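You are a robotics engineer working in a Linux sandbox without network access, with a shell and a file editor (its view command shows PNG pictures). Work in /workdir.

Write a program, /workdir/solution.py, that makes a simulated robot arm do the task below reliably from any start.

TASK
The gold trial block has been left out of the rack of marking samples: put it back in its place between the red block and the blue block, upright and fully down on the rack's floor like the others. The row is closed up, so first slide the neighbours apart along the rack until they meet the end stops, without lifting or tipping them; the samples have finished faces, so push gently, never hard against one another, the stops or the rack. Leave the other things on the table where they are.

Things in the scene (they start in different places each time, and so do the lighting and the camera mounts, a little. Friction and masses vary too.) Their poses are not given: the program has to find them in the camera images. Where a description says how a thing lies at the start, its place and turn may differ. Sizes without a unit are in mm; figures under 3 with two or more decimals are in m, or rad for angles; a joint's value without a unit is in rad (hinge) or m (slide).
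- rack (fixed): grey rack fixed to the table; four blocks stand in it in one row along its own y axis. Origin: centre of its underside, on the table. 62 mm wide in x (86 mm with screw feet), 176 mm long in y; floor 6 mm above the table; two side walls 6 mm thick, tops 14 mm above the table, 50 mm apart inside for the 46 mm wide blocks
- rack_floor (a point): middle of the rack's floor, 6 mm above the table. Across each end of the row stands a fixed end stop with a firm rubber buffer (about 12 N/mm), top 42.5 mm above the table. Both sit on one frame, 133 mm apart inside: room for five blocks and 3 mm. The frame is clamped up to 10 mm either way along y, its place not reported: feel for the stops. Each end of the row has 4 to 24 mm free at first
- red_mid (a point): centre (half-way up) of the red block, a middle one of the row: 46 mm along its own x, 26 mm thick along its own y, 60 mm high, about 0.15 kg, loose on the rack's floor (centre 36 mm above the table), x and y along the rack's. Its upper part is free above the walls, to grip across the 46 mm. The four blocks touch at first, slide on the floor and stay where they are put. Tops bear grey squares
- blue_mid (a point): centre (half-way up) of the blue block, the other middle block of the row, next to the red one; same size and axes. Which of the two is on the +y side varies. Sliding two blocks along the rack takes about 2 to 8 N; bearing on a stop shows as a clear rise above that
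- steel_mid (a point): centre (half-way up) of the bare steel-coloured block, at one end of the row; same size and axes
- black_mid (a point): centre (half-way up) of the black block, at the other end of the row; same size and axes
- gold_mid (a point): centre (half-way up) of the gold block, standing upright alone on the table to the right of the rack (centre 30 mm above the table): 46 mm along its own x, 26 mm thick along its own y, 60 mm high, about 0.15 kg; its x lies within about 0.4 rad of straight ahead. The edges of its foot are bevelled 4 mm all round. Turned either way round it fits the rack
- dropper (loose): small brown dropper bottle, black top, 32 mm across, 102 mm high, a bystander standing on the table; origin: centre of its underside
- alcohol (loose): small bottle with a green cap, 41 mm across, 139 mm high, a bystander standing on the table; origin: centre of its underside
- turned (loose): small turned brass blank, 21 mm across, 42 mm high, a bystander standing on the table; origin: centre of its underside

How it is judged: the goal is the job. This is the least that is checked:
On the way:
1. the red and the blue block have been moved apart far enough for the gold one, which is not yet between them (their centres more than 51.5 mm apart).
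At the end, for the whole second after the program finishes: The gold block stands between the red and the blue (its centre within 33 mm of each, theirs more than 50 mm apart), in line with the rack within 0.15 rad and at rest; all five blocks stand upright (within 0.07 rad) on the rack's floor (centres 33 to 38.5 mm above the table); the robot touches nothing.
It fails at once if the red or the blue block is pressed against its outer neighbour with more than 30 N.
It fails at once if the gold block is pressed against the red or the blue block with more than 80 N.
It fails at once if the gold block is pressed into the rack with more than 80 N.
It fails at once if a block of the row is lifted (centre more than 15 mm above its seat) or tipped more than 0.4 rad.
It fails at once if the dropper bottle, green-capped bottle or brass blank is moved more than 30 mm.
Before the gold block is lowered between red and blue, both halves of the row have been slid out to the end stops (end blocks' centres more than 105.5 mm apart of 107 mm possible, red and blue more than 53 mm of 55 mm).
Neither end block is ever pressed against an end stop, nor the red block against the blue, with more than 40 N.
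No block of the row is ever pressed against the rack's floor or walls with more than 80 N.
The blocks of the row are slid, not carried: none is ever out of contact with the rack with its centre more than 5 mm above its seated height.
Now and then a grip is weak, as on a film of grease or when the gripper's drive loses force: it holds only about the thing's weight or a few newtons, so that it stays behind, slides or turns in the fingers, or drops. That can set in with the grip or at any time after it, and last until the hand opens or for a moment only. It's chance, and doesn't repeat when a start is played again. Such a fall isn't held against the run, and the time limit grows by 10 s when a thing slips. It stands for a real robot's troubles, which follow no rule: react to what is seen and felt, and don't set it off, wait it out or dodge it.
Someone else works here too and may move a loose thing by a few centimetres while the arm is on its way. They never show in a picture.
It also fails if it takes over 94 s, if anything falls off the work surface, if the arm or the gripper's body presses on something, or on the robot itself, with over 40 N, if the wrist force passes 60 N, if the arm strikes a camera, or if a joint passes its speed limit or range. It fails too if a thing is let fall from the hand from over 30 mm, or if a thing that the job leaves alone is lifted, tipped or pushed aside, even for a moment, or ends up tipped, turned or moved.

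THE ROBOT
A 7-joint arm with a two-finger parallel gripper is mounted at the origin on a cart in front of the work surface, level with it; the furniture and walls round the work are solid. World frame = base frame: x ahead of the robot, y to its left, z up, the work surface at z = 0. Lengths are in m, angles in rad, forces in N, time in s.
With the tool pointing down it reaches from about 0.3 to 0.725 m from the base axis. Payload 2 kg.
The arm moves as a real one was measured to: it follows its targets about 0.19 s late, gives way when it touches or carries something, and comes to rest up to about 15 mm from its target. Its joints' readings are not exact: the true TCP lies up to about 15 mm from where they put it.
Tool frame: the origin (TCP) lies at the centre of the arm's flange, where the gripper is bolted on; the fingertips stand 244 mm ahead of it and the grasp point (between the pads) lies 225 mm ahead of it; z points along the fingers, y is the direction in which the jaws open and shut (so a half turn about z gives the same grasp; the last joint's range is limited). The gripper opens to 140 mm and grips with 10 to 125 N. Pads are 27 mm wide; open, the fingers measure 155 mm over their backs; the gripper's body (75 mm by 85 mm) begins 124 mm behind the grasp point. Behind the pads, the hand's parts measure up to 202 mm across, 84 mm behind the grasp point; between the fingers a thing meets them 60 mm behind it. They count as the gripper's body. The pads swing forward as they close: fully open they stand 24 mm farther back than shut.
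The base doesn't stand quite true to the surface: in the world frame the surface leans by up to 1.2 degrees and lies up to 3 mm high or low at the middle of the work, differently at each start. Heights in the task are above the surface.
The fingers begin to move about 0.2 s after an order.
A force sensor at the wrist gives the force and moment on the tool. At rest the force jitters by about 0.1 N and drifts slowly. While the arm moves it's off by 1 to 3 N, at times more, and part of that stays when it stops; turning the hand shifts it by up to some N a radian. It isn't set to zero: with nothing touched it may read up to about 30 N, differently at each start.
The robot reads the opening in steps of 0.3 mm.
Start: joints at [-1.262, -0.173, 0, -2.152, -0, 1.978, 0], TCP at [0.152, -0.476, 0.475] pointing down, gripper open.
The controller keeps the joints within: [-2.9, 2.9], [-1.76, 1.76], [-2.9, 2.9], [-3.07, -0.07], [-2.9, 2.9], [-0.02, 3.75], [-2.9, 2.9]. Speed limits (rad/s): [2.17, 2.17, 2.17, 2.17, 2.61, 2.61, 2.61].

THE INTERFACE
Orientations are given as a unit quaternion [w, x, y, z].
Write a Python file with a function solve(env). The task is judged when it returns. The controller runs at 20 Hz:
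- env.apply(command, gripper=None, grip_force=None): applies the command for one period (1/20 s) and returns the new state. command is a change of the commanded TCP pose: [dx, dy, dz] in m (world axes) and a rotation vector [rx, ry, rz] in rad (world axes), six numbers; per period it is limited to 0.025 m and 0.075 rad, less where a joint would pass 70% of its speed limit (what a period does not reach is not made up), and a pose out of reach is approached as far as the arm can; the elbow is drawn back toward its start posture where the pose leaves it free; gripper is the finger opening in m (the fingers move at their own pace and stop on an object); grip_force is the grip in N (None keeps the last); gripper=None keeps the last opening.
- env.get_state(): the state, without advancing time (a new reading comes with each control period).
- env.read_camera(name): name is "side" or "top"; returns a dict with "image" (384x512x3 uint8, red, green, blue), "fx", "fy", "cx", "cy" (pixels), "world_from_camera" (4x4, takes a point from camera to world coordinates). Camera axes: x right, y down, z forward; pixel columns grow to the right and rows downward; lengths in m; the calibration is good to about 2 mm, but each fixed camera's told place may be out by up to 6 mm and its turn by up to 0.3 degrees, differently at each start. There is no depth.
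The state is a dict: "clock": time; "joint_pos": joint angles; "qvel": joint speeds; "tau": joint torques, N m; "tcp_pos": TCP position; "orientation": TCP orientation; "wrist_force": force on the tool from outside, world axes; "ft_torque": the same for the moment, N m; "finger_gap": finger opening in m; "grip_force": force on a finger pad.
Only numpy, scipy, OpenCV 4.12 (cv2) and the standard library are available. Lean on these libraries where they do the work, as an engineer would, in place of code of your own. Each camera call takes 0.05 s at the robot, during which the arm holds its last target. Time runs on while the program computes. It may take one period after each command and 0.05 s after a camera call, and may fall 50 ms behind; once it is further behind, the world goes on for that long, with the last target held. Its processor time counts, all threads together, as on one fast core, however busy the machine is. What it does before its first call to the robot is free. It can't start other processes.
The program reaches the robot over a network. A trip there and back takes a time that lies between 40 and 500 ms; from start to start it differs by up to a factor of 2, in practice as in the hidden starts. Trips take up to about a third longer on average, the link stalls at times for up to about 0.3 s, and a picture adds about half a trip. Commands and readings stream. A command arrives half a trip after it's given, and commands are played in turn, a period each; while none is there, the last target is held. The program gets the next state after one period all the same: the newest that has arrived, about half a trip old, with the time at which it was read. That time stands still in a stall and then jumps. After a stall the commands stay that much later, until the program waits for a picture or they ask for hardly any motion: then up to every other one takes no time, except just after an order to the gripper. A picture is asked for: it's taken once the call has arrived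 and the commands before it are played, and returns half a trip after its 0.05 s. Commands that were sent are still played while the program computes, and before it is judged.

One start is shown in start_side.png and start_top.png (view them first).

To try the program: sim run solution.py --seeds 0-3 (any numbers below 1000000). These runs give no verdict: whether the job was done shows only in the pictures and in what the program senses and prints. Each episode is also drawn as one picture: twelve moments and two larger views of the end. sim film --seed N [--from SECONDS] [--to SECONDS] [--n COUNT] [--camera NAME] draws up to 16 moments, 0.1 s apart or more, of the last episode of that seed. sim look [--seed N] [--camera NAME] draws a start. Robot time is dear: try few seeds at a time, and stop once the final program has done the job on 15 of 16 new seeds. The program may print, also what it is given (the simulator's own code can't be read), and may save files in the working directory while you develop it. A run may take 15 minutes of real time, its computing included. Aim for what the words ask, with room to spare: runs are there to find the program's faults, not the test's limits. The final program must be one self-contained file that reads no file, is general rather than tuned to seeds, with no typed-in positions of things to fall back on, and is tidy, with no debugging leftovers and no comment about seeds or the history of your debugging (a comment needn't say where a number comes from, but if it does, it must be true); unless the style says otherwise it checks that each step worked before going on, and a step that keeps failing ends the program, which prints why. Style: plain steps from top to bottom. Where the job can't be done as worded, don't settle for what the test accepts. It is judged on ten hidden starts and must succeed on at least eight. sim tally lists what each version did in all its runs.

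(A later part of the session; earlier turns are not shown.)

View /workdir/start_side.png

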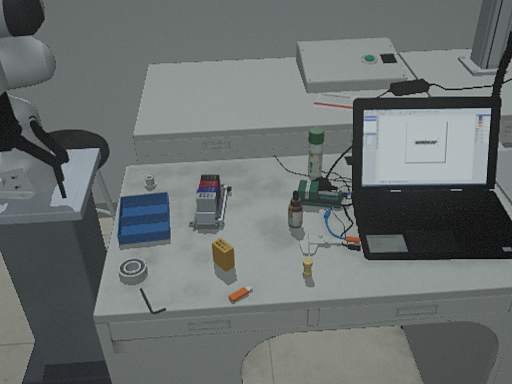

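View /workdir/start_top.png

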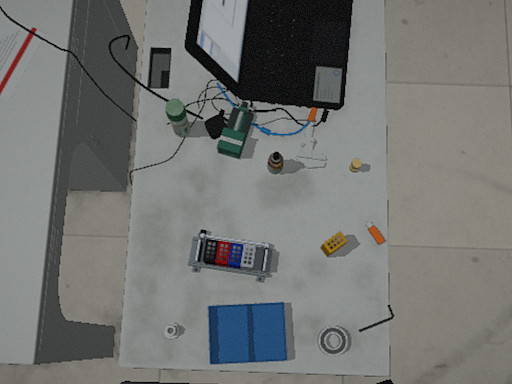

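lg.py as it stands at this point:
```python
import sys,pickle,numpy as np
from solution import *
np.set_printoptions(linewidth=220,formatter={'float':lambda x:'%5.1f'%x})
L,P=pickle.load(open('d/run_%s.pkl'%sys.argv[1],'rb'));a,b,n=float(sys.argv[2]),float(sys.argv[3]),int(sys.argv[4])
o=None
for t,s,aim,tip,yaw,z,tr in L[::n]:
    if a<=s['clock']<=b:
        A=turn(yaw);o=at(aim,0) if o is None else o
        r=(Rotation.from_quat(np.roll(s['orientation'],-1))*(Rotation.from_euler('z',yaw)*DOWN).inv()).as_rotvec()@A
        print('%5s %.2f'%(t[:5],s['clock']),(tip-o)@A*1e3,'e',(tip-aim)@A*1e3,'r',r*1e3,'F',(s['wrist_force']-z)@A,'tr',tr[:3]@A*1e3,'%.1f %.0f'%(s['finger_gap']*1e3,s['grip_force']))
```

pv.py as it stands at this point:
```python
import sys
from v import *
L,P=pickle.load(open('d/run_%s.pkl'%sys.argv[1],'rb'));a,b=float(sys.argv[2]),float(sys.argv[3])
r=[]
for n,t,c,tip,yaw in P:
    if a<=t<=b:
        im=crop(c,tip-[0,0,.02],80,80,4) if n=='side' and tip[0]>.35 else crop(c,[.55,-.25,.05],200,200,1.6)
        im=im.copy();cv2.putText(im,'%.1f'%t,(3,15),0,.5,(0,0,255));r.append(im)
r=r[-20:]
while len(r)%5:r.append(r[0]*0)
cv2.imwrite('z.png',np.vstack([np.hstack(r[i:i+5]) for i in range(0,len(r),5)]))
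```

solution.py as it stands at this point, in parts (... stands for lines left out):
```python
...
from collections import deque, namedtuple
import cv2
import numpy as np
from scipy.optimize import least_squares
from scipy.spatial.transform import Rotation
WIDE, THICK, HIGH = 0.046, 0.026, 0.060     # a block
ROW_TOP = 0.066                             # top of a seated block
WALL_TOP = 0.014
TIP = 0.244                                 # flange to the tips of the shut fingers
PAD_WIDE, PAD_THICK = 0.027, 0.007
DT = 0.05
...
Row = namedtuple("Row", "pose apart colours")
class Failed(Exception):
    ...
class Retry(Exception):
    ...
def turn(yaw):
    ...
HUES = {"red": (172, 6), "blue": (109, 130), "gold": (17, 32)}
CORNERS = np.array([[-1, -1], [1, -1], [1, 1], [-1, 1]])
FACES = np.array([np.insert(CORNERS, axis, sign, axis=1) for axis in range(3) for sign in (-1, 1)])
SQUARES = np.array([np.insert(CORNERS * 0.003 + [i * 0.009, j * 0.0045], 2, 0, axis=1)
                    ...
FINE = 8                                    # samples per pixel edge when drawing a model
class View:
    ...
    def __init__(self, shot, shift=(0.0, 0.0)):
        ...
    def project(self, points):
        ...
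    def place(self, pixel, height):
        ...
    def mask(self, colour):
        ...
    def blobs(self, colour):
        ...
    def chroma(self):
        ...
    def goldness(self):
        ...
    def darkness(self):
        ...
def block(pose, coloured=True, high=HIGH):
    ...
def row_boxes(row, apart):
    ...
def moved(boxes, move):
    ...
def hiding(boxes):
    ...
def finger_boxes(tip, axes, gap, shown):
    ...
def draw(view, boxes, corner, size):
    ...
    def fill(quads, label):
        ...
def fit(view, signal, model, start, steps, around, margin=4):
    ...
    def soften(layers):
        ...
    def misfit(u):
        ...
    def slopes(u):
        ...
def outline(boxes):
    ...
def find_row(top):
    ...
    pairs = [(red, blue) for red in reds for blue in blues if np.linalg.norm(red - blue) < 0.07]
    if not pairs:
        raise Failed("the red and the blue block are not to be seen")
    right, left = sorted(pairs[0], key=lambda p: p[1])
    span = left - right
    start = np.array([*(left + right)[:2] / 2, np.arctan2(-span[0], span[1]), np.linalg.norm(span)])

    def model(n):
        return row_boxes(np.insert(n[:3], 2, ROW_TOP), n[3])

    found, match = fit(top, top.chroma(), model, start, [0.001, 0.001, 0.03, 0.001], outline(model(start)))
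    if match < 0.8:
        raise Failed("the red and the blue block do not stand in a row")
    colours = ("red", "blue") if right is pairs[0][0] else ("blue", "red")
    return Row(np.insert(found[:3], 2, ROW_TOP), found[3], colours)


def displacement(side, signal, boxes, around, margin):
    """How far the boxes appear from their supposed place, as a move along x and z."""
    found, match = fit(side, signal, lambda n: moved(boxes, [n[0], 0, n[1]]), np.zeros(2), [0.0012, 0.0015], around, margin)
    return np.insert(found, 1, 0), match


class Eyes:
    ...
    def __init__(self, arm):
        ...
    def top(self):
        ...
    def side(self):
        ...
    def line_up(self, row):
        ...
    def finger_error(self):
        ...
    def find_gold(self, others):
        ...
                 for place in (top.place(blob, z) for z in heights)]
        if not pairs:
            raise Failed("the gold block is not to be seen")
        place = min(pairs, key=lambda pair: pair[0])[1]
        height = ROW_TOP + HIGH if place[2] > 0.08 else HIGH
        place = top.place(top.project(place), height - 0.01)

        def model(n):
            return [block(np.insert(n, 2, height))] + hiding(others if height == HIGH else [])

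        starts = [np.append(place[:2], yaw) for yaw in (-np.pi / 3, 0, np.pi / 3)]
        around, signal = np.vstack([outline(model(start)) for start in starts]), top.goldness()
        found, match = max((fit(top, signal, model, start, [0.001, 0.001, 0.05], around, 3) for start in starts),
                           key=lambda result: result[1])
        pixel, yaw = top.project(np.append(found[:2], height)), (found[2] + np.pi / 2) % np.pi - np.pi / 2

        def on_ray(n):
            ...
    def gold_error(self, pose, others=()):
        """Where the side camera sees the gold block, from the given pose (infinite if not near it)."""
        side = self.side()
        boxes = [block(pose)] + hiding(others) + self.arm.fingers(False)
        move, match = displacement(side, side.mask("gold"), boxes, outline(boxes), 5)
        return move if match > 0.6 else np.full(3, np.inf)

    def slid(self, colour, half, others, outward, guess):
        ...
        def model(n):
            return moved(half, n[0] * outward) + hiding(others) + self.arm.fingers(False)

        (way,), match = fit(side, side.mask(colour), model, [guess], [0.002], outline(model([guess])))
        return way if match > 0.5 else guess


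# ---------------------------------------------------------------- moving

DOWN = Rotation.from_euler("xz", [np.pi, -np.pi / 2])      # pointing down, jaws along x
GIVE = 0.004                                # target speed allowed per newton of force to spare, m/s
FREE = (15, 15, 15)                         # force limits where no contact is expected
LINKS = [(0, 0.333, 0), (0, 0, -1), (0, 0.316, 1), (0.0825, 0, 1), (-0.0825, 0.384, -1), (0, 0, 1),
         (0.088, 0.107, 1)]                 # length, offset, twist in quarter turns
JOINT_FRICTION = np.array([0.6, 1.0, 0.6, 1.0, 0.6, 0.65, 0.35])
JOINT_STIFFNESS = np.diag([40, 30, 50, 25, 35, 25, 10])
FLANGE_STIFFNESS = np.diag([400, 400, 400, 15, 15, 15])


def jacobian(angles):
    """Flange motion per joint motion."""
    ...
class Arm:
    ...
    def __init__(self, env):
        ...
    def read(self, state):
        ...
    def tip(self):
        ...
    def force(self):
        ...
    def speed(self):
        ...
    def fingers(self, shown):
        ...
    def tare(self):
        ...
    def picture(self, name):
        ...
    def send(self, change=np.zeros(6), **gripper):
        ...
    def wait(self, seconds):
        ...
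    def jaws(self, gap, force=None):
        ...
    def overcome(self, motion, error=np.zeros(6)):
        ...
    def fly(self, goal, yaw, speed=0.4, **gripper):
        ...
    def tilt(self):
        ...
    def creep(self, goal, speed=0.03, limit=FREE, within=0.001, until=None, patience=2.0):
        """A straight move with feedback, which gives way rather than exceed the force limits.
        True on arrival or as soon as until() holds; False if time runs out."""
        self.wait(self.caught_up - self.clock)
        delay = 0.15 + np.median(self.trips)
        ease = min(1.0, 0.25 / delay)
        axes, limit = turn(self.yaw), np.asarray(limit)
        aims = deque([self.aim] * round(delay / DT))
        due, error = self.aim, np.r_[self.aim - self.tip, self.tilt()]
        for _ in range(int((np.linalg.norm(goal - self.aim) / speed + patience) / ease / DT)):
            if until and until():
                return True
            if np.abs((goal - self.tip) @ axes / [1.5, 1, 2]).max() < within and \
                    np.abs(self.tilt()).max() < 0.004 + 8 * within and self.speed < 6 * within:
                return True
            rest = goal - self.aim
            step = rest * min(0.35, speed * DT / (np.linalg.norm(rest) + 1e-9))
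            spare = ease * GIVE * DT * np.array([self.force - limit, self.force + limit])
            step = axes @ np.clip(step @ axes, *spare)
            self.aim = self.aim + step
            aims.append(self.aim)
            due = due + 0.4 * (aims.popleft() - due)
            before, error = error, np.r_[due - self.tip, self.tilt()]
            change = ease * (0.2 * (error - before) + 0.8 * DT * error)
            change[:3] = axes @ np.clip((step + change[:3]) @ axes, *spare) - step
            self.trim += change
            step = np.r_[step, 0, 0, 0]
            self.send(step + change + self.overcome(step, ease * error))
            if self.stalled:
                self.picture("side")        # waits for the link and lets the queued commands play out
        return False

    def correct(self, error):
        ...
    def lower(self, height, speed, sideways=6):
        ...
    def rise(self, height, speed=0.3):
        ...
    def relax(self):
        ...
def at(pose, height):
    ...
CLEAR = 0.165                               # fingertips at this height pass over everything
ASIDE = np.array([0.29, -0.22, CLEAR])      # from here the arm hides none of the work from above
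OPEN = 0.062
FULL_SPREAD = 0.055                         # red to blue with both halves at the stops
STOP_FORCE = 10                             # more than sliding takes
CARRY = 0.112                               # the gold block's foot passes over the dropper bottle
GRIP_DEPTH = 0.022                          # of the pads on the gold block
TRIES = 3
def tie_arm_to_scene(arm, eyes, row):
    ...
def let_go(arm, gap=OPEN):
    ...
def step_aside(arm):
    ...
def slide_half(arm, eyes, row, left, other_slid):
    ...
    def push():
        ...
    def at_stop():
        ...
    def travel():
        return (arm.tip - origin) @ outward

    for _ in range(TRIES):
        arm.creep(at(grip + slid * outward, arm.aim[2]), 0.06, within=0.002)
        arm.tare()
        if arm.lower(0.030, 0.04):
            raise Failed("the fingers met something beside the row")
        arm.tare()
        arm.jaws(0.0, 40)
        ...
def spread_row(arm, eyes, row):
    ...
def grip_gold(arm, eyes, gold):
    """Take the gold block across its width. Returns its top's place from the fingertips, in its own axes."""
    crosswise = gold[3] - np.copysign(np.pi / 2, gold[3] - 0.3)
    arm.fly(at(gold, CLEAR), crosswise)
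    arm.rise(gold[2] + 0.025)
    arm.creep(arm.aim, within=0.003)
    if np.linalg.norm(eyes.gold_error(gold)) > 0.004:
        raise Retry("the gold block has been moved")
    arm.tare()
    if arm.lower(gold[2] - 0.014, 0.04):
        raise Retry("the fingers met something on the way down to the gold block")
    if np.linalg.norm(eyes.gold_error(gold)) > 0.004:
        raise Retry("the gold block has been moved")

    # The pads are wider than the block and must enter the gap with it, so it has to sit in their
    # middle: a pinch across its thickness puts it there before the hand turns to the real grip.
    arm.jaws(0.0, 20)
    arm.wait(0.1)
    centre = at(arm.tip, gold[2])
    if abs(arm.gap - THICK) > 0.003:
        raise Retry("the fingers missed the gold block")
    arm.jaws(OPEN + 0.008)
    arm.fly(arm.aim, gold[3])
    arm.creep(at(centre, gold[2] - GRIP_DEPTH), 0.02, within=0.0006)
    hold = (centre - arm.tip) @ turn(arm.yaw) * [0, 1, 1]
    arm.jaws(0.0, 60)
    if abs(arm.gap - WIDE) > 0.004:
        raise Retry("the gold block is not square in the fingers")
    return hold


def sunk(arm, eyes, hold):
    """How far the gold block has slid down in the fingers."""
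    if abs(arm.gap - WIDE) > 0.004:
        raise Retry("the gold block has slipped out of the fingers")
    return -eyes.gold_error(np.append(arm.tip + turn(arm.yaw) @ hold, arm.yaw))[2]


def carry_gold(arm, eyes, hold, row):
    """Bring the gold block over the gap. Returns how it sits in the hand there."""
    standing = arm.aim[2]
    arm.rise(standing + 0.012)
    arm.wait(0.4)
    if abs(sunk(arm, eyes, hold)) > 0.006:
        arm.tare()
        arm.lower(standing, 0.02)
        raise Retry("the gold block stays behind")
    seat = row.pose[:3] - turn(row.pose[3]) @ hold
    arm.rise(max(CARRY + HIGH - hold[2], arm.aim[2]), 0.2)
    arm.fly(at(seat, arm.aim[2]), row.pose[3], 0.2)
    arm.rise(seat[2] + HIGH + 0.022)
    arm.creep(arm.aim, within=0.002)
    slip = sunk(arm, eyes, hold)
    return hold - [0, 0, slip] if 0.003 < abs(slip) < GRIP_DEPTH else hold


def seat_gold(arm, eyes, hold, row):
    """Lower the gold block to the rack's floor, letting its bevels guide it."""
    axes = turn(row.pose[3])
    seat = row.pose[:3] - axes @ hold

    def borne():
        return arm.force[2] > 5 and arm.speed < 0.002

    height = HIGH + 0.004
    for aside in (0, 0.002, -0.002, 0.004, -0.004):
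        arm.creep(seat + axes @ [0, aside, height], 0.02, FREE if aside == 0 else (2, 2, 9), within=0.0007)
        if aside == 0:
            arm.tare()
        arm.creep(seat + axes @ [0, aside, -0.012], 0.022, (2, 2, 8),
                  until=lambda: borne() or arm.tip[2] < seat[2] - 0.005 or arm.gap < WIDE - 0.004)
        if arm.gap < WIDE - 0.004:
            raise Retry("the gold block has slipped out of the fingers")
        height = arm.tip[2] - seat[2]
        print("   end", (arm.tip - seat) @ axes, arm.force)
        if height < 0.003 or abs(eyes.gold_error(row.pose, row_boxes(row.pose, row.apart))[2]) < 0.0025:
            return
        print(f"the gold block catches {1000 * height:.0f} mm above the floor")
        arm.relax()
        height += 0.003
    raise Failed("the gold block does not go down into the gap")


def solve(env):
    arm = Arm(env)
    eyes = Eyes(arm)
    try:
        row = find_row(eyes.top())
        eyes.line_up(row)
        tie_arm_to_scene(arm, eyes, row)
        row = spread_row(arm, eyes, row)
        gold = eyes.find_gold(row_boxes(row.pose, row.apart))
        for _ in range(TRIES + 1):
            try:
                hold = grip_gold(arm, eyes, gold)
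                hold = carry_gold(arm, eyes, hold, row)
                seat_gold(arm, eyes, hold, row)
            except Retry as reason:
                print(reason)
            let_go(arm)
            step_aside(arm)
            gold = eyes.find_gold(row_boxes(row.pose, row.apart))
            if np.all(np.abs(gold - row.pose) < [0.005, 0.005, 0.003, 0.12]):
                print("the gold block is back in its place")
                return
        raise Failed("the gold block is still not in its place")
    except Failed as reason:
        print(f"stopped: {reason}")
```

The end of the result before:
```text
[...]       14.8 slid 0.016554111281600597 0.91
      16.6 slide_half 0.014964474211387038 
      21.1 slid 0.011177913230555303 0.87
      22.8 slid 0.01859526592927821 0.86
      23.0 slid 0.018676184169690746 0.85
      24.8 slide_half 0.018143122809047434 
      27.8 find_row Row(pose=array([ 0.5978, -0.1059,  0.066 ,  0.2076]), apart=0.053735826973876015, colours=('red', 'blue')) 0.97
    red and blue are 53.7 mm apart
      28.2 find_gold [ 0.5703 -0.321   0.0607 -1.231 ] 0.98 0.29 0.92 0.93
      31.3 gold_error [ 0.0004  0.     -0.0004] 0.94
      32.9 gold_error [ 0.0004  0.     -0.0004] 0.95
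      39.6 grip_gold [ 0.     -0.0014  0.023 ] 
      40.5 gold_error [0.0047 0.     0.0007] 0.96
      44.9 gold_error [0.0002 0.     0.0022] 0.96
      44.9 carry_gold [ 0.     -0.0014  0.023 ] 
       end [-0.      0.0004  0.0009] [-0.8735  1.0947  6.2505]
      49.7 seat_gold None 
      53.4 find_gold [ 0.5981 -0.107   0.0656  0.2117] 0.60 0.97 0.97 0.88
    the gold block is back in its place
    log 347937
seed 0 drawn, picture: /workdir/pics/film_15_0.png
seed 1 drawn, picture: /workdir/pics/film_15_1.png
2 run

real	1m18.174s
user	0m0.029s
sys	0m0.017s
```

```bash
cd /workdir; python3 lg.py 347937 21.5 25.3 3; echo; python3 lg.py 347937 32.5 40.6 4;echo; python3 lg.py 326470 44 52.3 4; python3 pv.py 326470 27 99
```

View /workdir/z.png

```text
creep 21.53 [ -0.6   4.4  29.5] e [ -0.6   4.4   0.1] r [ -1.4   1.9  -3.0] F [ -0.3   1.4  -0.5] tr [ -0.9   1.1   2.2] 44.9 42
creep 21.68 [ -0.5   2.2  29.5] e [ -0.5   4.6   0.2] r [ -1.6   1.7  -2.1] F [  0.4   1.0  -0.2] tr [ -0.8   0.9   2.2] 44.9 42
creep 21.83 [ -0.7   1.7  29.6] e [ -0.6   6.5   0.4] r [  0.5   3.4   0.1] F [  0.2   2.9  -0.0] tr [ -0.7   0.5   2.2] 44.9 42
creep 21.98 [ -0.7   1.5  29.7] e [ -0.6   8.7   0.5] r [  2.3   4.9   0.9] F [ -0.3   3.9  -0.1] tr [ -0.6  -0.4   2.1] 44.9 42
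creep 22.13 [ -0.7   1.3  29.7] e [ -0.6  10.9   0.7] r [  5.2   4.8   0.9] F [ -0.7   5.5   0.8] tr [ -0.6  -1.5   2.0] 44.9 42
creep 22.28 [ -0.7   1.2  29.8] e [ -0.5  13.2   0.8] r [  8.0   3.1   0.8] F [ -1.4   6.5   2.1] tr [ -0.5  -3.0   1.9] 44.9 42
creep 22.43 [ -0.7   0.9  29.9] e [ -0.5  15.3   1.0] r [  9.6   2.1   2.0] F [ -1.8   8.2   2.6] tr [ -0.4  -4.6   1.8] 44.9 42
creep 22.58 [ -0.8   0.7  29.9] e [ -0.6  17.5   0.9] r [  9.8   2.4   4.7] F [ -1.7   9.7   3.0] tr [ -0.4  -6.3   1.8] 44.9 42
creep 23.09 [ -1.0   0.4  30.1] e [ -0.8  14.9   0.8] r [ 16.1  10.2   6.3] F [ -1.3  11.5   2.6] tr [ -0.3  -6.6   1.8] 44.9 42
creep 23.24 [ -0.9   0.4  30.1] e [ -0.7  10.2   0.5] r [ 16.2  10.2   6.4] F [ -1.7  10.7   2.6] tr [ -0.2  -6.6   1.8] 44.9 42
creep 23.39 [ -1.0   0.7  30.0] e [ -0.8   6.1  -0.2] r [ 16.4  10.4   6.6] F [ -1.6   9.2   4.0] tr [ -0.1  -6.6   1.8] 44.9 42
creep 23.53 [ -1.0   0.9  30.0] e [ -0.8   3.0  -1.4] r [ 16.6  10.5   4.9] F [ -0.5   7.2   2.2] tr [ -0.0  -6.6   1.9] 44.9 42
creep 23.69 [ -0.8   1.4  29.9] e [ -0.6   1.2  -1.7] r [ 15.0   7.5   1.2] F [ -0.2   4.5   0.3] tr [  0.1  -6.6   2.0] 44.9 42
creep 23.84 [ -0.6   1.6  29.8] e [ -0.4   0.7  -1.0] r [ 11.6   4.1  -1.4] F [ -0.1   3.1  -0.1] tr [  0.1  -6.6   2.4] 44.9 42
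creep 23.99 [ -0.6   1.7  29.7] e [ -0.4   0.9  -0.5] r [  8.0   2.6  -1.6] F [  0.2   3.4  -0.1] tr [  0.1  -6.5   2.6] 44.9 42
 jaws 24.14 [ -0.6   1.7  29.7] e [ -0.4   0.9  -0.5] r [  6.2   2.0  -1.5] F [ -0.0   3.3  -0.2] tr [  0.1  -6.5   2.6] 44.9 42
 jaws 24.29 [ -0.7   1.6  29.6] e [ -0.5   0.8  -0.6] r [  5.5   2.0  -1.2] F [  0.8   0.9  -0.4] tr [  0.1  -6.5   2.6] 49.0 0
 jaws 24.44 [  0.2  -2.4  30.3] e [  0.4  -3.2   0.1] r [ -2.8  -2.5  -1.6] F [  0.2   0.4  -0.0] tr [  0.1  -6.5   2.6] 61.9 0
slide 24.59 [  0.2  -3.6  30.5] e [  0.0  -0.1   0.0] r [ -4.7  -3.2  -1.8] F [  0.1   0.5  -0.4] tr [  0.0   0.0   0.0] 61.9 0
slide 24.74 [  0.2  -3.7  30.5] e [  0.0  -0.2   0.0] r [ -4.9  -3.2  -1.7] F [  0.5   0.7  -0.0] tr [  0.0   0.0   0.0] 61.9 0
  fly 24.89 [  0.2  -3.7  30.5] e [  0.0  -0.2   0.0] r [ -4.9  -3.2  -1.7] F [  0.0   0.7  -0.1] tr [  0.0   0.0   0.0] 61.9 0
  fly 25.04 [  0.2  -3.7  30.5] e [  0.0  -0.2   0.0] r [ -4.9  -3.2  -1.7] F [  0.1   0.7   0.0] tr [  0.0   0.0   0.0] 61.9 0
  fly 25.19 [  1.0  -4.1  32.7] e [  0.8  -0.6   2.2] r [ -4.4  -2.2  -1.7] F [  0.6   0.3  -0.5] tr [  0.0   0.0   0.0] 61.9 0

creep 32.67 [ -0.5   0.3  45.7] e [ -0.5   0.3  -1.0] r [ -0.6   4.7   2.3] F [ -0.3   0.1   0.4] tr [  0.8  -0.1  -0.1] 61.9 0
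 jaws 33.02 [ -0.3   0.1  45.7] e [ -0.3   0.1  -1.0] r [ -0.4   3.1   1.9] F [ -0.3   0.3   0.6] tr [  0.8  -0.1  -0.0] 61.9 0
 jaws 33.23 [ -0.2   0.2  45.7] e [ -0.2   0.2  -1.0] r [ -0.3   2.8   1.8] F [ -0.6   0.1   0.8] tr [  0.8  -0.1  -0.0] 55.9 0
 jaws 33.42 [  0.1   0.2  45.9] e [  0.1   0.2  -0.8] r [ -0.2   1.3   1.4] F [ -0.6   0.2   0.4] tr [  0.8  -0.1  -0.0] 25.0 21
 jaws 33.62 [  0.1   0.2  45.9] e [  0.1   0.2  -0.8] r [  0.1   1.0   1.2] F [ -0.6   0.1   0.5] tr [  0.8  -0.1  -0.0] 25.0 21
 jaws 33.83 [  0.1   0.1  45.9] e [  0.1   0.1  -0.8] r [  0.4   0.7   1.0] F [ -0.5   0.1   0.4] tr [  0.8  -0.1  -0.0] 25.0 21
 jaws 34.02 [  0.3   0.4  45.8] e [  0.3   0.4  -0.9] r [  0.8   0.3   1.2] F [ -0.4  -0.3   0.3] tr [  0.8  -0.1  -0.0] 66.0 0
 jaws 34.23 [  0.5   0.6  45.8] e [  0.5   0.6  -0.9] r [  1.2  -0.0   1.4] F [ -0.4  -0.0   0.4] tr [  0.8  -0.1  -0.0] 70.2 0
  fly 34.42 [  0.5   0.6  45.8] e [  0.5   0.6  -0.9] r [  1.4  -0.3   1.3] F [ -0.4  -0.2   0.3] tr [  0.8  -0.1  -0.0] 70.2 0
  fly 34.62 [  0.6   0.6  45.8] e [  0.6   0.6  -0.9] r [  1.3  -0.3 -29.6] F [ -0.2  -0.2   1.6] tr [  0.8  -0.1  -0.0] 70.2 0
  fly 34.83 [  0.3   0.2  45.8] e [  0.3   0.2  -0.9] r [  0.3   0.6 -120.3] F [ -0.6  -0.2   0.1] tr [  0.8  -0.1  -0.0] 70.2 0
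  fly 35.02 [ -0.6  -0.5  46.0] e [ -0.6  -0.5  -0.7] r [ -4.0   4.1 -268.2] F [ -1.9  -1.4   0.4] tr [  0.8  -0.1  -0.0] 70.2 0
  fly 35.23 [ -0.2  -0.5  46.4] e [ -0.2  -0.5  -0.3] r [ -7.6   5.2 -459.5] F [ -2.7  -0.2   1.0] tr [  0.8  -0.1  -0.0] 70.2 0
  fly 35.42 [ -0.1  -0.7  46.7] e [ -0.1  -0.7  -0.0] r [ -9.1   4.0 -677.2] F [  0.3   0.9   1.5] tr [  0.8  -0.1  -0.0] 70.2 0
  fly 35.62 [ -0.4  -0.9  46.4] e [ -0.4  -0.9  -0.3] r [ -9.0   2.8 -903.2] F [ -2.1  -0.4   0.8] tr [  0.8  -0.1  -0.0] 70.2 0
  fly 35.83 [ -0.4  -1.1  46.1] e [ -0.4  -1.1  -0.6] r [ -8.7   1.4 -1119.8] F [ -1.6   1.2   0.2] tr [  0.8  -0.1  -0.0] 70.2 0
  fly 36.02 [ -0.2  -1.3  46.0] e [ -0.2  -1.3  -0.7] r [ -8.4  -0.1 -1309.6] F [ -3.2   0.8  -0.3] tr [  0.8  -0.1  -0.0] 70.2 0
  fly 36.23 [ -0.1  -1.4  45.9] e [ -0.1  -1.4  -0.8] r [ -8.0  -1.1 -1455.2] F [ -2.9   1.3   0.0] tr [  0.8  -0.1  -0.0] 70.2 0
creep 36.42 [  1.4  -0.1  45.9] e [  1.4  -0.1  -0.8] r [ -4.1  -6.0  31.0] F [ -0.5  -2.4   0.6] tr [  0.0   0.0   0.0] 70.2 0
creep 36.62 [  1.4  -0.1  45.9] e [  1.4  -0.1  -0.8] r [ -4.0  -6.1   6.3] F [ -1.3  -2.9   0.3] tr [  0.0   0.0   0.0] 70.2 0
creep 36.83 [  0.8   0.6  45.9] e [  0.9   0.6   2.2] r [ -3.3  -5.5   0.8] F [ -1.1  -3.2  -0.1] tr [ -0.1  -0.1   0.1] 70.2 0
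creep 37.02 [ -1.4   2.2  44.4] e [ -1.3   2.1   4.4] r [  1.2   1.2   1.1] F [ -1.2  -3.0   1.2] tr [  0.3  -0.6  -0.0] 70.2 0
creep 37.23 [ -3.0   1.4  40.7] e [ -2.8   1.3   1.8] r [  3.2  10.1  -1.5] F [ -1.3  -2.9   0.6] tr [  1.0  -0.9  -0.2] 70.2 0
creep 37.42 [ -1.3  -0.9  38.2] e [ -1.2  -1.0  -0.5] r [ -1.7   7.1   2.0] F [ -1.9  -2.3   0.7] tr [  1.2  -0.6   0.1] 70.2 0
creep 37.62 [ -0.4  -1.5  38.0] e [ -0.2  -1.6  -0.7] r [ -7.3   1.3   3.0] F [ -1.4  -2.4   0.8] tr [  1.0  -0.0   0.3] 70.2 0
creep 37.83 [ -1.6   0.6  37.9] e [ -1.5   0.5  -0.8] r [ -4.6   2.0   1.5] F [ -1.5  -2.7   0.9] tr [  1.2  -0.2   0.4] 70.2 0
creep 38.02 [ -2.4   1.9  37.4] e [ -2.3   1.8  -1.3] r [  2.5   7.3  -0.3] F [ -1.5  -3.0   0.5] tr [  1.8  -0.8   0.6] 70.2 0
creep 38.23 [ -0.7   0.1  37.2] e [ -0.6   0.0  -1.4] r [  3.2   7.6  -1.8] F [ -1.1  -2.0   0.0] tr [  1.9  -0.9   0.9] 70.2 0
creep 38.42 [  0.8  -1.7  37.2] e [  1.0  -1.9  -1.4] r [ -5.0   0.9   2.2] F [ -0.9  -2.5   0.4] tr [  1.4  -0.2   1.1] 70.2 0
creep 38.62 [ -0.0  -0.4  37.3] e [  0.1  -0.5  -1.4] r [ -5.5  -0.4   1.5] F [ -1.0  -2.4   0.3] tr [  1.4  -0.1   1.4] 70.2 0
creep 38.83 [ -1.7   2.0  37.5] e [ -1.6   1.9  -1.2] r [ -0.8   2.6   1.7] F [ -1.4  -2.1   0.7] tr [  1.8  -0.6   1.5] 70.2 0
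creep 39.02 [ -1.6   2.0  37.7] e [ -1.4   1.8  -1.0] r [  4.2   6.4  -1.3] F [ -1.8  -2.9   0.6] tr [  2.2  -1.1   1.7] 70.2 0
 jaws 39.23 [  0.5  -0.4  38.0] e [  0.7  -0.5  -0.7] r [  0.9   3.2   0.1] F [ -1.7  -2.8   1.0] tr [  2.2  -1.1   1.7] 70.2 0
 jaws 39.42 [  1.4  -1.4  38.1] e [  1.6  -1.5  -0.6] r [ -2.9  -0.1   4.1] F [ -1.5  -2.9   0.2] tr [  2.2  -1.1   1.7] 54.0 0
 jaws 39.62 [  1.7  -1.1  39.6] e [  1.8  -1.2   0.9] r [ -2.3  -3.1   6.4] F [ -1.0  -2.4  -0.6] tr [  2.2  -1.1   1.7] 43.3 62
  fly 39.83 [  0.8  -1.7  38.7] e [  1.0  -1.8   0.0] r [ -4.2  -2.4   8.1] F [ -1.4  -3.1   0.2] tr [  2.2  -1.1   1.7] 43.3 62
carry 40.02 [  0.5  -0.4  40.0] e [  0.7  -0.5 -10.7] r [ -3.1  -1.5   7.9] F [ -1.0  -3.0  -1.6] tr [  0.0   0.0   0.0] 43.3 62
carry 40.22 [  0.3   1.6  43.3] e [  0.5   1.5  -7.4] r [ -2.7  -0.1   6.4] F [ -2.1  -2.6  -1.0] tr [  0.0   0.0   0.0] 43.3 62

creep 44.20 [ -0.9   1.2 122.0] e [ -0.9   1.2  -4.2] r [ 18.4   6.0   1.3] F [  4.1   1.2  -1.4] tr [  0.3  -0.4   1.5] 43.0 62
creep 44.52 [ -0.7   1.2 122.3] e [ -0.7   1.2  -1.9] r [ 16.8   5.6   1.3] F [  4.1   1.2  -1.6] tr [  0.4  -0.6   2.1] 43.0 62
creep 44.72 [ -0.3   1.0 122.0] e [ -0.3   1.0   1.8] r [ 15.3   4.3   1.1] F [  4.2   1.0  -1.8] tr [  0.5  -0.8   2.5] 43.0 62
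creep 44.92 [ -0.6   0.9 119.3] e [ -0.6   0.9   3.1] r [ 12.7   3.0   0.9] F [  4.2   1.5  -1.7] tr [  0.5  -0.9   2.4] 43.0 62
creep 45.12 [ -1.5   1.0 115.9] e [ -1.5   1.0   3.7] r [ 10.7   2.6   0.8] F [  3.9   0.6  -1.6] tr [  0.8  -1.0   2.5] 43.0 62
creep 45.33 [ -1.8   1.0 112.7] e [ -1.8   1.0   3.7] r [  9.3   1.9   0.6] F [  4.0   1.4  -1.6] tr [  1.2  -1.2   2.4] 43.0 62
creep 45.52 [ -1.0   0.7 108.4] e [ -1.0   0.7   0.1] r [  8.3   2.0   0.5] F [  3.8   0.8  -1.8] tr [  1.3  -1.3   2.6] 43.0 62
creep 45.73 [ -0.7   0.5 106.3] e [ -0.7   0.5  -1.9] r [  7.3   2.8   0.6] F [  3.8   1.1  -1.6] tr [  1.3  -1.4   3.2] 43.0 62
creep 45.92 [ -0.4   0.5 106.4] e [ -0.4   0.5  -1.8] r [  6.1   2.3   0.6] F [  3.8   1.5  -1.5] tr [  1.4  -1.4   3.4] 43.0 62
creep 46.12 [ -0.3   0.4 106.4] e [ -0.3   0.4  -1.8] r [  5.2   2.0   0.5] F [  3.8   1.1  -1.2] tr [  1.4  -1.5   3.7] 43.0 62
creep 46.32 [ -0.2   0.3 106.4] e [ -0.2   0.3  -1.7] r [  4.5   1.9   0.4] F [  3.9   1.0  -1.6] tr [  1.4  -1.5   4.0] 43.0 62
creep 46.52 [ -0.1   0.2 106.4] e [ -0.1   0.2  -1.7] r [  3.8   1.7   0.4] F [  4.0   1.3  -1.7] tr [  1.4  -1.6   4.2] 43.0 62
creep 46.72 [  0.0   0.2 106.5] e [  0.0   0.2  -1.6] r [  3.3   1.5   0.3] F [  3.8   1.1  -1.5] tr [  1.4  -1.6   4.5] 43.0 62
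creep 46.92 [  0.1   0.1 106.8] e [  0.1   0.1  -1.4] r [  2.7   1.2   0.3] F [  4.0   1.4  -1.4] tr [  1.4  -1.6   4.7] 43.0 62
creep 47.12 [  0.2   0.1 107.0] e [  0.2   0.1   3.3] r [  2.2   0.8   0.3] F [ -0.2   0.2   0.0] tr [  1.3  -1.6   4.9] 43.0 62
creep 47.33 [  0.2  -0.1 105.7] e [  0.2  -0.1   6.3] r [  1.4  -0.6   0.1] F [  0.2   0.3   0.1] tr [  1.3  -1.6   4.4] 43.0 62
creep 47.52 [ -0.2   0.1 101.5] e [ -0.2   0.1   6.6] r [  1.1  -0.8   0.2] F [  0.3   0.2  -0.6] tr [  1.4  -1.6   3.9] 43.0 62
creep 47.72 [ -0.4   0.3  96.4] e [ -0.4   0.3   5.9] r [  1.0  -0.2   0.1] F [  0.1   0.4   0.0] tr [  1.4  -1.7   3.9] 43.0 62
creep 47.92 [ -0.4   0.3  91.3] e [ -0.4   0.3   5.2] r [  1.0   0.3   0.3] F [  1.2   0.5  -0.3] tr [  1.5  -1.7   3.9] 43.0 62
creep 48.12 [ -0.3   0.4  87.1] e [ -0.3   0.4   5.3] r [  0.8   0.1   0.4] F [  0.1   0.2  -0.4] tr [  1.5  -1.8   3.8] 43.0 62
creep 48.32 [ -0.2   0.5  83.0] e [ -0.2   0.5   5.6] r [  0.7   0.1   0.5] F [ -0.2  -0.2   0.1] tr [  1.6  -1.9   3.7] 43.0 62
creep 48.52 [ -0.3   0.6  78.6] e [ -0.3   0.6   5.6] r [  0.6   0.1   0.6] F [  0.2   0.3   0.7] tr [  1.6  -2.0   3.6] 43.0 62
creep 48.72 [ -0.3   0.6  74.0] e [ -0.3   0.6   5.5] r [  0.5   0.2   0.7] F [  0.4  -0.2   0.2] tr [  1.7  -2.1   3.6] 43.0 62
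creep 48.92 [ -0.3   0.6  69.6] e [ -0.3   0.6   5.5] r [  0.4   0.2   0.6] F [  0.3   0.3  -0.2] tr [  1.7  -2.2   3.5] 43.0 62
creep 49.12 [ -0.3   0.3  65.2] e [ -0.3   0.3   5.5] r [  0.3   0.1   0.2] F [  0.4   0.4   0.7] tr [  1.7  -2.2   3.4] 43.0 62
creep 49.32 [ -0.3   0.4  60.8] e [ -0.3   0.4   5.4] r [  0.4   0.3   0.3] F [  0.4   1.1   1.2] tr [  1.8  -2.3   3.3] 43.0 62
creep 49.52 [ -0.4   0.5  57.2] e [ -0.4   0.5   6.2] r [  0.4   0.3   0.4] F [ -0.5   0.5   1.7] tr [  1.9  -2.4   3.2] 43.0 62
creep 49.72 [ -0.4   0.5  55.1] e [ -0.4   0.5   8.6] r [  0.2  -0.2   0.5] F [ -0.3   0.7   3.1] tr [  1.9  -2.5   2.7] 43.0 62
creep 49.92 [ -0.4   0.6  53.1] e [ -0.4   0.6  10.4] r [  0.0  -1.0   0.6] F [ -0.7   1.1   4.0] tr [  2.0  -2.6   2.7] 43.0 62
creep 50.12 [ -0.4   0.6  51.7] e [ -0.4   0.6  11.8] r [ -0.1  -1.5   0.6] F [ -0.6   1.2   6.2] tr [  2.0  -2.7   2.7] 43.0 63
creep 50.32 [ -0.4   0.6  51.1] e [ -0.4   0.6  12.7] r [ -0.1  -1.8   0.6] F [ -0.9   1.3   6.8] tr [  2.1  -2.8   2.7] 43.0 63
creep 50.52 [ -0.4   0.6  50.5] e [ -0.4   0.6  13.0] r [ -0.1  -1.7   0.6] F [ -1.4   1.5   7.3] tr [  2.2  -2.9   2.7] 43.0 63
      50.73 [ -0.4   0.6  50.4] e [  0.0   0.0   0.0] r [ -0.1  -1.7   0.6] F [ -1.6   1.6   7.8] tr [  0.0   0.0   0.0] 43.0 63
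      51.07 [ -0.4   0.6  50.4] e [  0.0   0.0  -0.0] r [ -0.1  -1.7   0.6] F [ -1.5   1.7   7.8] tr [  0.0   0.0   0.0] 43.0 63
 jaws 51.27 [ -0.3   0.6  50.5] e [  0.1  -0.0   0.1] r [ -0.1  -2.0   0.6] F [ -0.9   1.0   5.2] tr [  0.0   0.0   0.0] 43.0 63
 jaws 51.46 [ -0.4   0.6  50.2] e [ -0.0  -0.0  -0.2] r [  0.2  -1.5   0.2] F [  0.2   0.2   1.1] tr [  0.0   0.0   0.0] 55.0 0
  fly 51.66 [ -0.7  -0.3  50.1] e [ -0.2  -0.9  -0.2] r [  0.2  -1.4  -1.1] F [  0.3  -0.0   1.1] tr [  0.0   0.0   0.0] 61.9 0
  fly 51.87 [ -0.7  -0.4  50.2] e [ -0.3  -1.0  -0.2] r [  0.2  -1.5  -1.4] F [  0.4  -0.2   1.6] tr [  0.0   0.0   0.0] 61.9 0
  fly 52.07 [  0.6  -0.7  55.1] e [  1.0  -1.3   4.7] r [  0.8   0.8  -1.6] F [  0.1   0.1  -0.0] tr [  0.0   0.0   0.0] 61.9 0
  fly 52.26 [  2.4  -0.6  78.5] e [  2.8  -1.2  28.1] r [  4.9   3.8  -2.0] F [  0.1   0.4   0.5] tr [  0.0   0.0   0.0] 61.9 0
```

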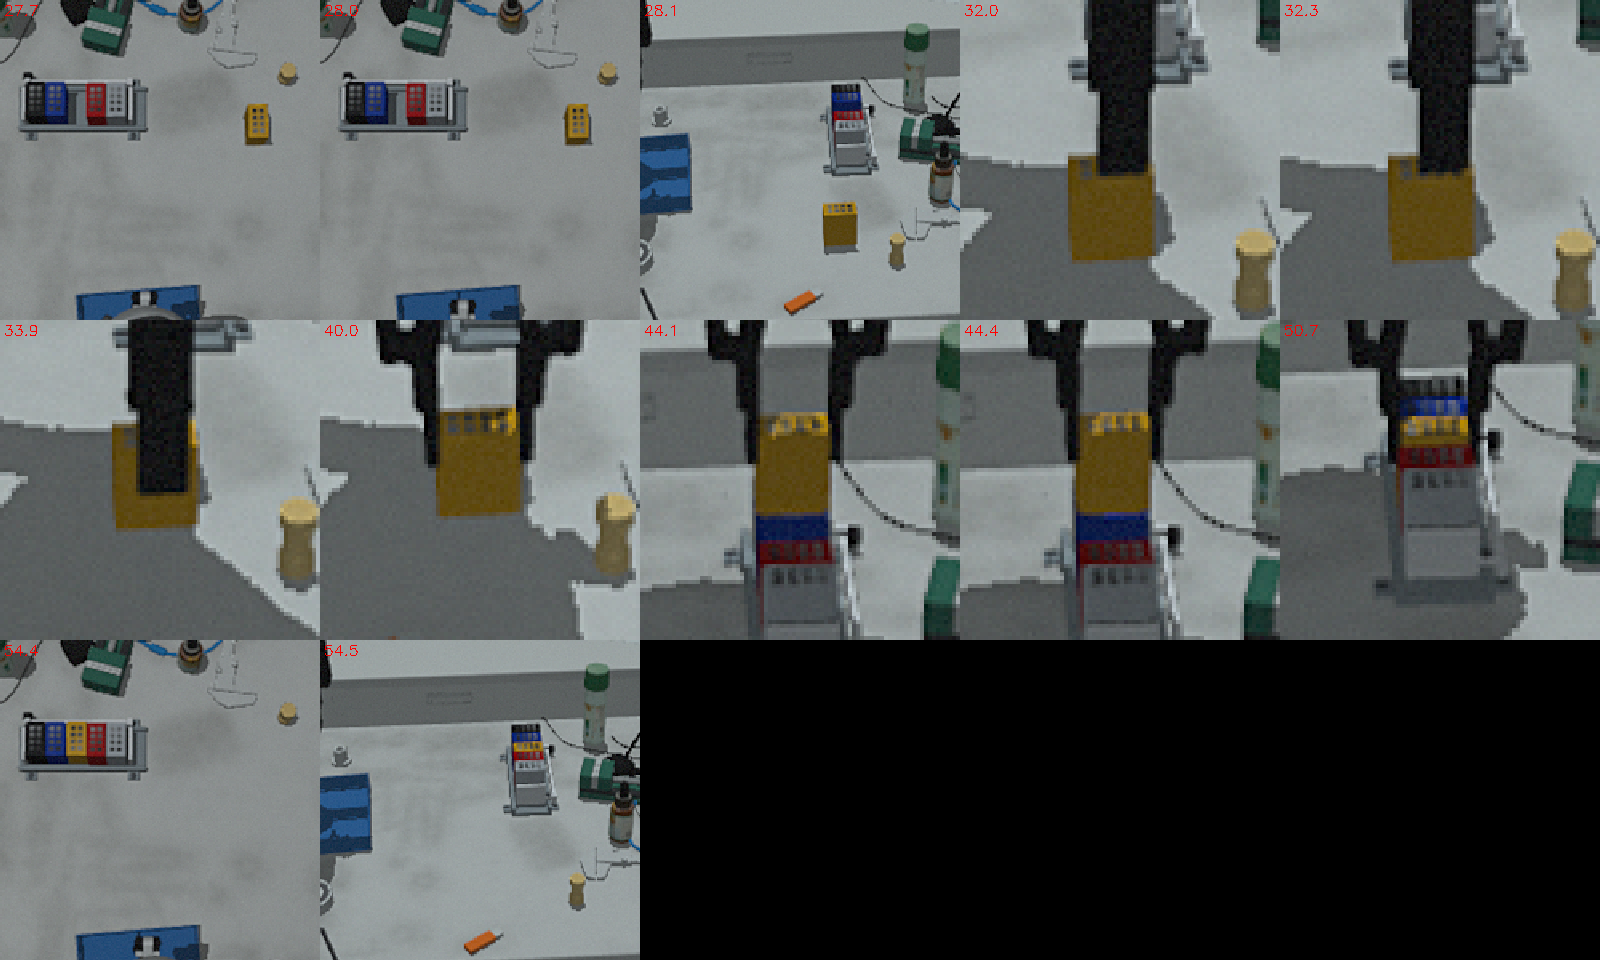

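```bash
cd /workdir; python3 - <<'E'
s=open('solution.py').read()
def rep(a,b):
    global s
    assert a in s,a
    s=s.replace(a,b)
rep("[0.6, 1.0, 0.6, 1.0, 0.6, 0.65, 0.35]","[0.25, 1.0, 0.25, 1.0, 0.55, 0.6, 0.35]")
rep('''def displacement(side, signal, boxes, around, margin):''','''def displacement(side, signal, boxes, around, margin, fixed=()):''')
rep("    found, match = fit(side, signal, lambda n: moved(boxes, [n[0], 0, n[1]]), np","    def model(n):\n        return [*moved(boxes, [n[0], 0, n[1]]), *fixed]\n\n    found, match = fit(side, signal, model, np")
rep('''        boxes = [block(pose)] + hiding(others) + self.arm.fingers(False)
        move, match = displacement(side, side.mask("gold"), boxes, outline(boxes), 5)''','''        boxes, fixed = [block(pose)], hiding(others) + self.arm.fingers(False)
        move, match = displacement(side, side.mask("gold"), boxes, outline(boxes), 5, fixed)''')
rep("gold_error(gold)) > 0.004","gold_error(gold)) > 0.006")
rep("arm.jaws(0.0, 40)","arm.jaws(0.0, 14)")
rep('''    hold = (centre - arm.tip) @ turn(arm.yaw) * [0, 1, 1]
    arm.jaws(0.0, 60)
''','''    arm.jaws(0.0, 30)
''')
rep("    return hold\n","    return (centre - arm.tip) @ turn(arm.yaw) * [0, 1, 1]\n")
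rep("0.003 < abs(slip) < GRIP_DEPTH","0.002 < slip < GRIP_DEPTH")
rep("< 0.004 + 8 * within","< 0.006 + 6 * within")
rep("axes / [1.5, 1, 2])","axes / [2, 1, 3])")
a=s.index("def seat_gold");b=s.index("def solve")
s=s[:a]+'''def press_down(arm, goal, force):
    """Lower the gold block, giving way sideways. True if it comes to bear on something before the goal."""
    def borne():
        return arm.force[2] > force and arm.speed < 0.002

    arm.creep(goal - [0, 0, 0.03], 0.022, (2, 2, force + 3), patience=0.5,
              until=lambda: borne() or arm.tip[2] < goal[2] + 0.25 * arm.speed or arm.gap < WIDE - 0.004)
    check_held(arm)
    return arm.force[2] > force - 1


def enter_gap(arm, seat):
    """Lower the gold block half-way into the gap, letting its bevels guide it."""
    along = turn(arm.yaw)[:, 1]
    for aside in (0, 0.003, -0.003, 0.006, -0.006):
        arm.creep(seat + aside * along + [0, 0, HIGH + 0.005], 0.03, within=0.0008)
        arm.tare()
        if not press_down(arm, seat + aside * along + [0, 0, HIGH / 2], 5):
            return
        print("the gold block catches at the gap's edge")
        arm.creep(at(arm.tip, seat[2] + HIGH + 0.005), 0.03, (2, 2, 15), within=0.002)
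    raise Failed("the gold block does not enter the gap")


def seat_gold(arm, hold, row):
    """Centre the gold block between its neighbours by feel and set it on the rack's floor."""
    along = turn(row.pose[3])[:, 1]
    seat = row.pose[:3] - turn(row.pose[3]) @ hold
    enter_gap(arm, seat)
    start, sides = arm.aim, []
    for sign in (1, -1):
        arm.creep(start + sign * 0.02 * along, 0.014, (2, 7, 8), patience=0,
                  until=lambda: -sign * arm.force[1] > 2.5 or sign * (arm.tip - start) @ along > 0.005)
        sides.append((arm.tip - start) @ along)
    middle = start + (np.mean(sides) + 0.6 * hold[1]) * along
    arm.creep(middle, 0.02, (2, 7, 8), within=0.0005, patience=0.8)
    press_down(arm, at(middle, seat[2] - 0.006), 8)
    print("   end", sides, (start - seat) @ along, (arm.tip - seat) @ turn(row.pose[3]), arm.force)
    if arm.tip[2] > seat[2] + 0.003:
        print("the pads rub on a neighbour: easing the grip")
        arm.jaws(0.0, 10)
        press_down(arm, at(middle, seat[2] - 0.006), 12)
        print("   end", (arm.tip - seat) @ turn(row.pose[3]), arm.force)


'''+s[b:]
rep('''def sunk(arm, eyes, hold):
    """How far the gold block has slid down in the fingers."""
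    if abs(arm.gap - WIDE) > 0.004:
        raise Retry("the gold block has slipped out of the fingers")
''','''def check_held(arm):
    if arm.gap < WIDE - 0.004:
        raise Retry("the gold block has slipped out of the fingers")


def sunk(arm, eyes, hold):
    """How far the gold block has slid down in the fingers."""
    check_held(arm)
''')
rep("seat_gold(arm, eyes, hold, row)","seat_gold(arm, hold, row)")
open('solution.py','w').write(s)
E
cat solution.py wrap.py > dbg.py; time sim run dbg.py --seeds 0-3 | grep -v find_row
```

```text
seed 0: ran (82.94 s, 1.73 s of it while the program computed)
  peaks (forces smoothed over 0.04 s; joint_speed as a share of its limit): {'wrist_N': 11.95, 'joint_speed': 0.45}
  printed:
      9.1 tie_arm_to_scene [ 0.0005  0.0115 -0.0065] 0.96 1.00 0.99 0.99 0.99 0.99 0.99
      13.2 slid 0.015460932909384127 0.85
      13.9 slid 0.02486990457588678 0.89
      15.2 slid 0.02317872242285799 0.92
      17.1 slide_half 0.02185116772580152 
      21.0 slid 0.008571695688077429 0.90
      22.6 slid 0.009091875990277925 0.88
      25.3 slide_half 0.010239826646301605 
    red and blue are 54.3 mm apart
      28.9 find_gold [ 0.6025 -0.3778  0.0601  0.0077] 0.98 0.98 0.98 0.91
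      33.0 gold_error [0.0005 0.     0.0029] 0.94
      34.5 gold_error [0.0006 0.     0.0029] 0.85
      40.4 grip_gold [-0.     -0.0017  0.0221] 
      41.3 gold_error [0.0025 0.     0.    ] 0.92
      45.4 gold_error [0.0001 0.     0.001 ] 0.94
      45.4 carry_gold [-0.     -0.0017  0.0221] 
       end [0.004636428184197748, 0.0004589601732768417] 0.0 [-0.0004  0.0013  0.0019] [-2.143   0.6034  8.5638]
      54.9 seat_gold None 
      58.6 find_gold [ 0.6327 -0.1363  0.0612 -0.0198] 0.97 0.97 0.97 0.77
      62.5 gold_error [inf inf inf] 0.00
    the gold block has been moved
      66.2 find_gold [ 0.6327 -0.1363  0.0614 -0.0218] 0.97 0.97 0.97 0.76
      69.6 gold_error [inf inf inf] 0.00
    the gold block has been moved
      73.1 find_gold [ 0.6326 -0.1363  0.0616 -0.0216] 0.97 0.98 0.97 0.77
      77.6 gold_error [inf inf inf] 0.00
    the gold block has been moved
      81.3 find_gold [ 0.6327 -0.1363  0.0614 -0.0219] 0.97 0.97 0.97 0.78
    stopped: the gold block is still not in its place
    log 326470
seed 1: ran (82.33 s, 1.26 s of it while the program computed)
  peaks (forces smoothed over 0.04 s; joint_speed as a share of its limit): {'wrist_N': 13.52, 'joint_speed': 0.5}
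  printed:
      9.3 tie_arm_to_scene [-0.0098  0.0171 -0.002 ] 0.95 0.99 0.99 1.00 1.00 0.99 1.00
      13.4 slid 0.008060710548751501 0.76
      14.9 slid 0.016591279824767647 0.89
      17.0 slide_half 0.015094019420017521 
      20.5 slid 0.01004999593848229 0.85
      22.1 slid 0.018436233757854536 0.88
      22.3 slid 0.018651953427719036 0.89
      24.4 slide_half 0.017851036850039713 
    red and blue are 53.3 mm apart
      35.2 slid 0.004038653198846069 0.92
      37.0 slide_half 0.0027654089358133726 
      40.7 slid 0.0016944996645854712 0.87
    the grip on the row slipped
      45.4 slid 0.0022724786214556357 0.88
      47.2 slide_half 0.0025458026462439214 
    red and blue are 54.4 mm apart
      50.6 find_gold [ 0.5703 -0.321   0.0608 -1.2332] 0.98 0.28 0.90 0.93
      53.6 gold_error [ 0.0005  0.     -0.0004] 0.94
      55.3 gold_error [ 0.0005  0.     -0.0002] 0.94
      62.0 grip_gold [-0.      0.0009  0.0223] 
      62.9 gold_error [0.0019 0.     0.0018] 0.84
      66.9 gold_error [0.0019 0.     0.0024] 0.96
      66.9 carry_gold [-0.      0.0009  0.0223] 
       end [0.005722446342011574, 0.0019476499289417457] 0.0 [ 0.0003  0.0039 -0.0005] [-1.1054  0.4765  8.5005]
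      76.9 seat_gold None 
      80.6 find_gold [ 0.5986 -0.1067  0.0659  0.2205] 0.63 0.98 0.98 0.92
    the gold block is back in its place
    log 347937
seed 2: ran (64.43 s, 1.26 s of it while the program computed)
  peaks (forces smoothed over 0.04 s; joint_speed as a share of its limit): {'wrist_N': 12.04, 'joint_speed': 0.56}; upsets: ['gold was moved 19 mm at 28.4 s']
  printed:
      8.8 tie_arm_to_scene [-0.0003  0.0129 -0.0035] 0.94 0.97 0.99 0.99 0.99 0.98 1.00
      12.8 slid 0.010511811973259405 0.87
      13.5 slid 0.019313381057770772 0.92
      14.8 slid 0.023121211378463263 0.92
      16.3 slide_half 0.020521577217323284 
      20.4 slid 0.009632273450093017 0.94
      21.7 slid 0.011269989567435926 0.90
      23.8 slide_half 0.011269408946311843 
    red and blue are 54.2 mm apart
      26.9 find_gold [ 0.5319 -0.4252  0.0587  0.5587] 0.98 0.98 0.98 0.89
      30.1 gold_error [ 0.019   0.     -0.0063] 0.94
    the gold block has been moved
      33.9 find_gold [ 0.5485 -0.4342  0.0587  0.5607] 0.98 0.98 0.98 0.89
      37.1 gold_error [0.0017 0.     0.0026] 0.87
      39.1 gold_error [0.0027 0.     0.0033] 0.77
      45.1 grip_gold [ 0.     -0.0007  0.0227] 
      46.0 gold_error [0.002  0.     0.0032] 0.86
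      51.2 gold_error [0.0015 0.     0.0024] 0.93
      51.2 carry_gold [ 0.     -0.0007  0.0227] 
       end [0.0018200760788392584, -0.0021981509670168683] 0.0 [-0.0004  0.0004  0.0028] [-3.6399  0.2568 11.1349]
      59.4 seat_gold None 
      62.8 find_gold [ 0.5227 -0.0943  0.0674 -0.2024] 0.99 0.99 0.53 0.85
    the gold block is back in its place
    log 307253
seed 3: ran (57.33 s, 0.86 s of it while the program computed)
  peaks (forces smoothed over 0.04 s; joint_speed as a share of its limit): {'wrist_N': 12.47, 'joint_speed': 0.45}; upsets: ['gold was moved 25 mm at 1.3 s']
  printed:
      9.3 tie_arm_to_scene [-0.0039  0.0071  0.0007] 0.94 0.99 0.96 0.96 0.97 0.96 0.96
      13.9 slid 0.008823389739883806 0.91
      15.3 slid 0.014529807521014975 0.93
      17.0 slide_half 0.015060510368605848 
      20.7 slid 0.01005397257230471 0.85
      22.5 slid 0.01694736648565351 0.89
      24.7 slide_half 0.01740222680087086 
    red and blue are 54.1 mm apart
      27.8 find_gold [ 0.4333 -0.3431  0.0601 -0.0827] 0.98 0.98 0.98 0.88
      31.5 gold_error [0.0016 0.     0.0033] 0.93
      33.2 gold_error [0.0015 0.     0.0031] 0.83
      38.6 grip_gold [ 0.     -0.0006  0.0217] 
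      39.6 gold_error [0.0038 0.     0.002 ] 0.90
      43.1 gold_error [ 0.0001  0.     -0.0009] 0.93
      43.1 carry_gold [ 0.     -0.0006  0.0217] 
       end [0.003198911862886809, -0.0010763160657131605] 0.0 [-0.0006  0.001   0.0027] [-2.1493  0.815   8.5796]
      52.1 seat_gold None 
      55.7 find_gold [ 0.5347 -0.2208  0.0676  0.0494] 0.98 0.98 0.98 0.86
    the gold block is back in its place
    log 300385
seed 0 drawn, picture: /workdir/pics/film_19_0.png
seed 1 drawn, picture: /workdir/pics/film_19_1.png
seed 2 drawn, picture: /workdir/pics/film_19_2.png
seed 3 drawn, picture: /workdir/pics/film_19_3.png
4 run

real	1m34.097s
user	0m0.027s
sys	0m0.004s
```

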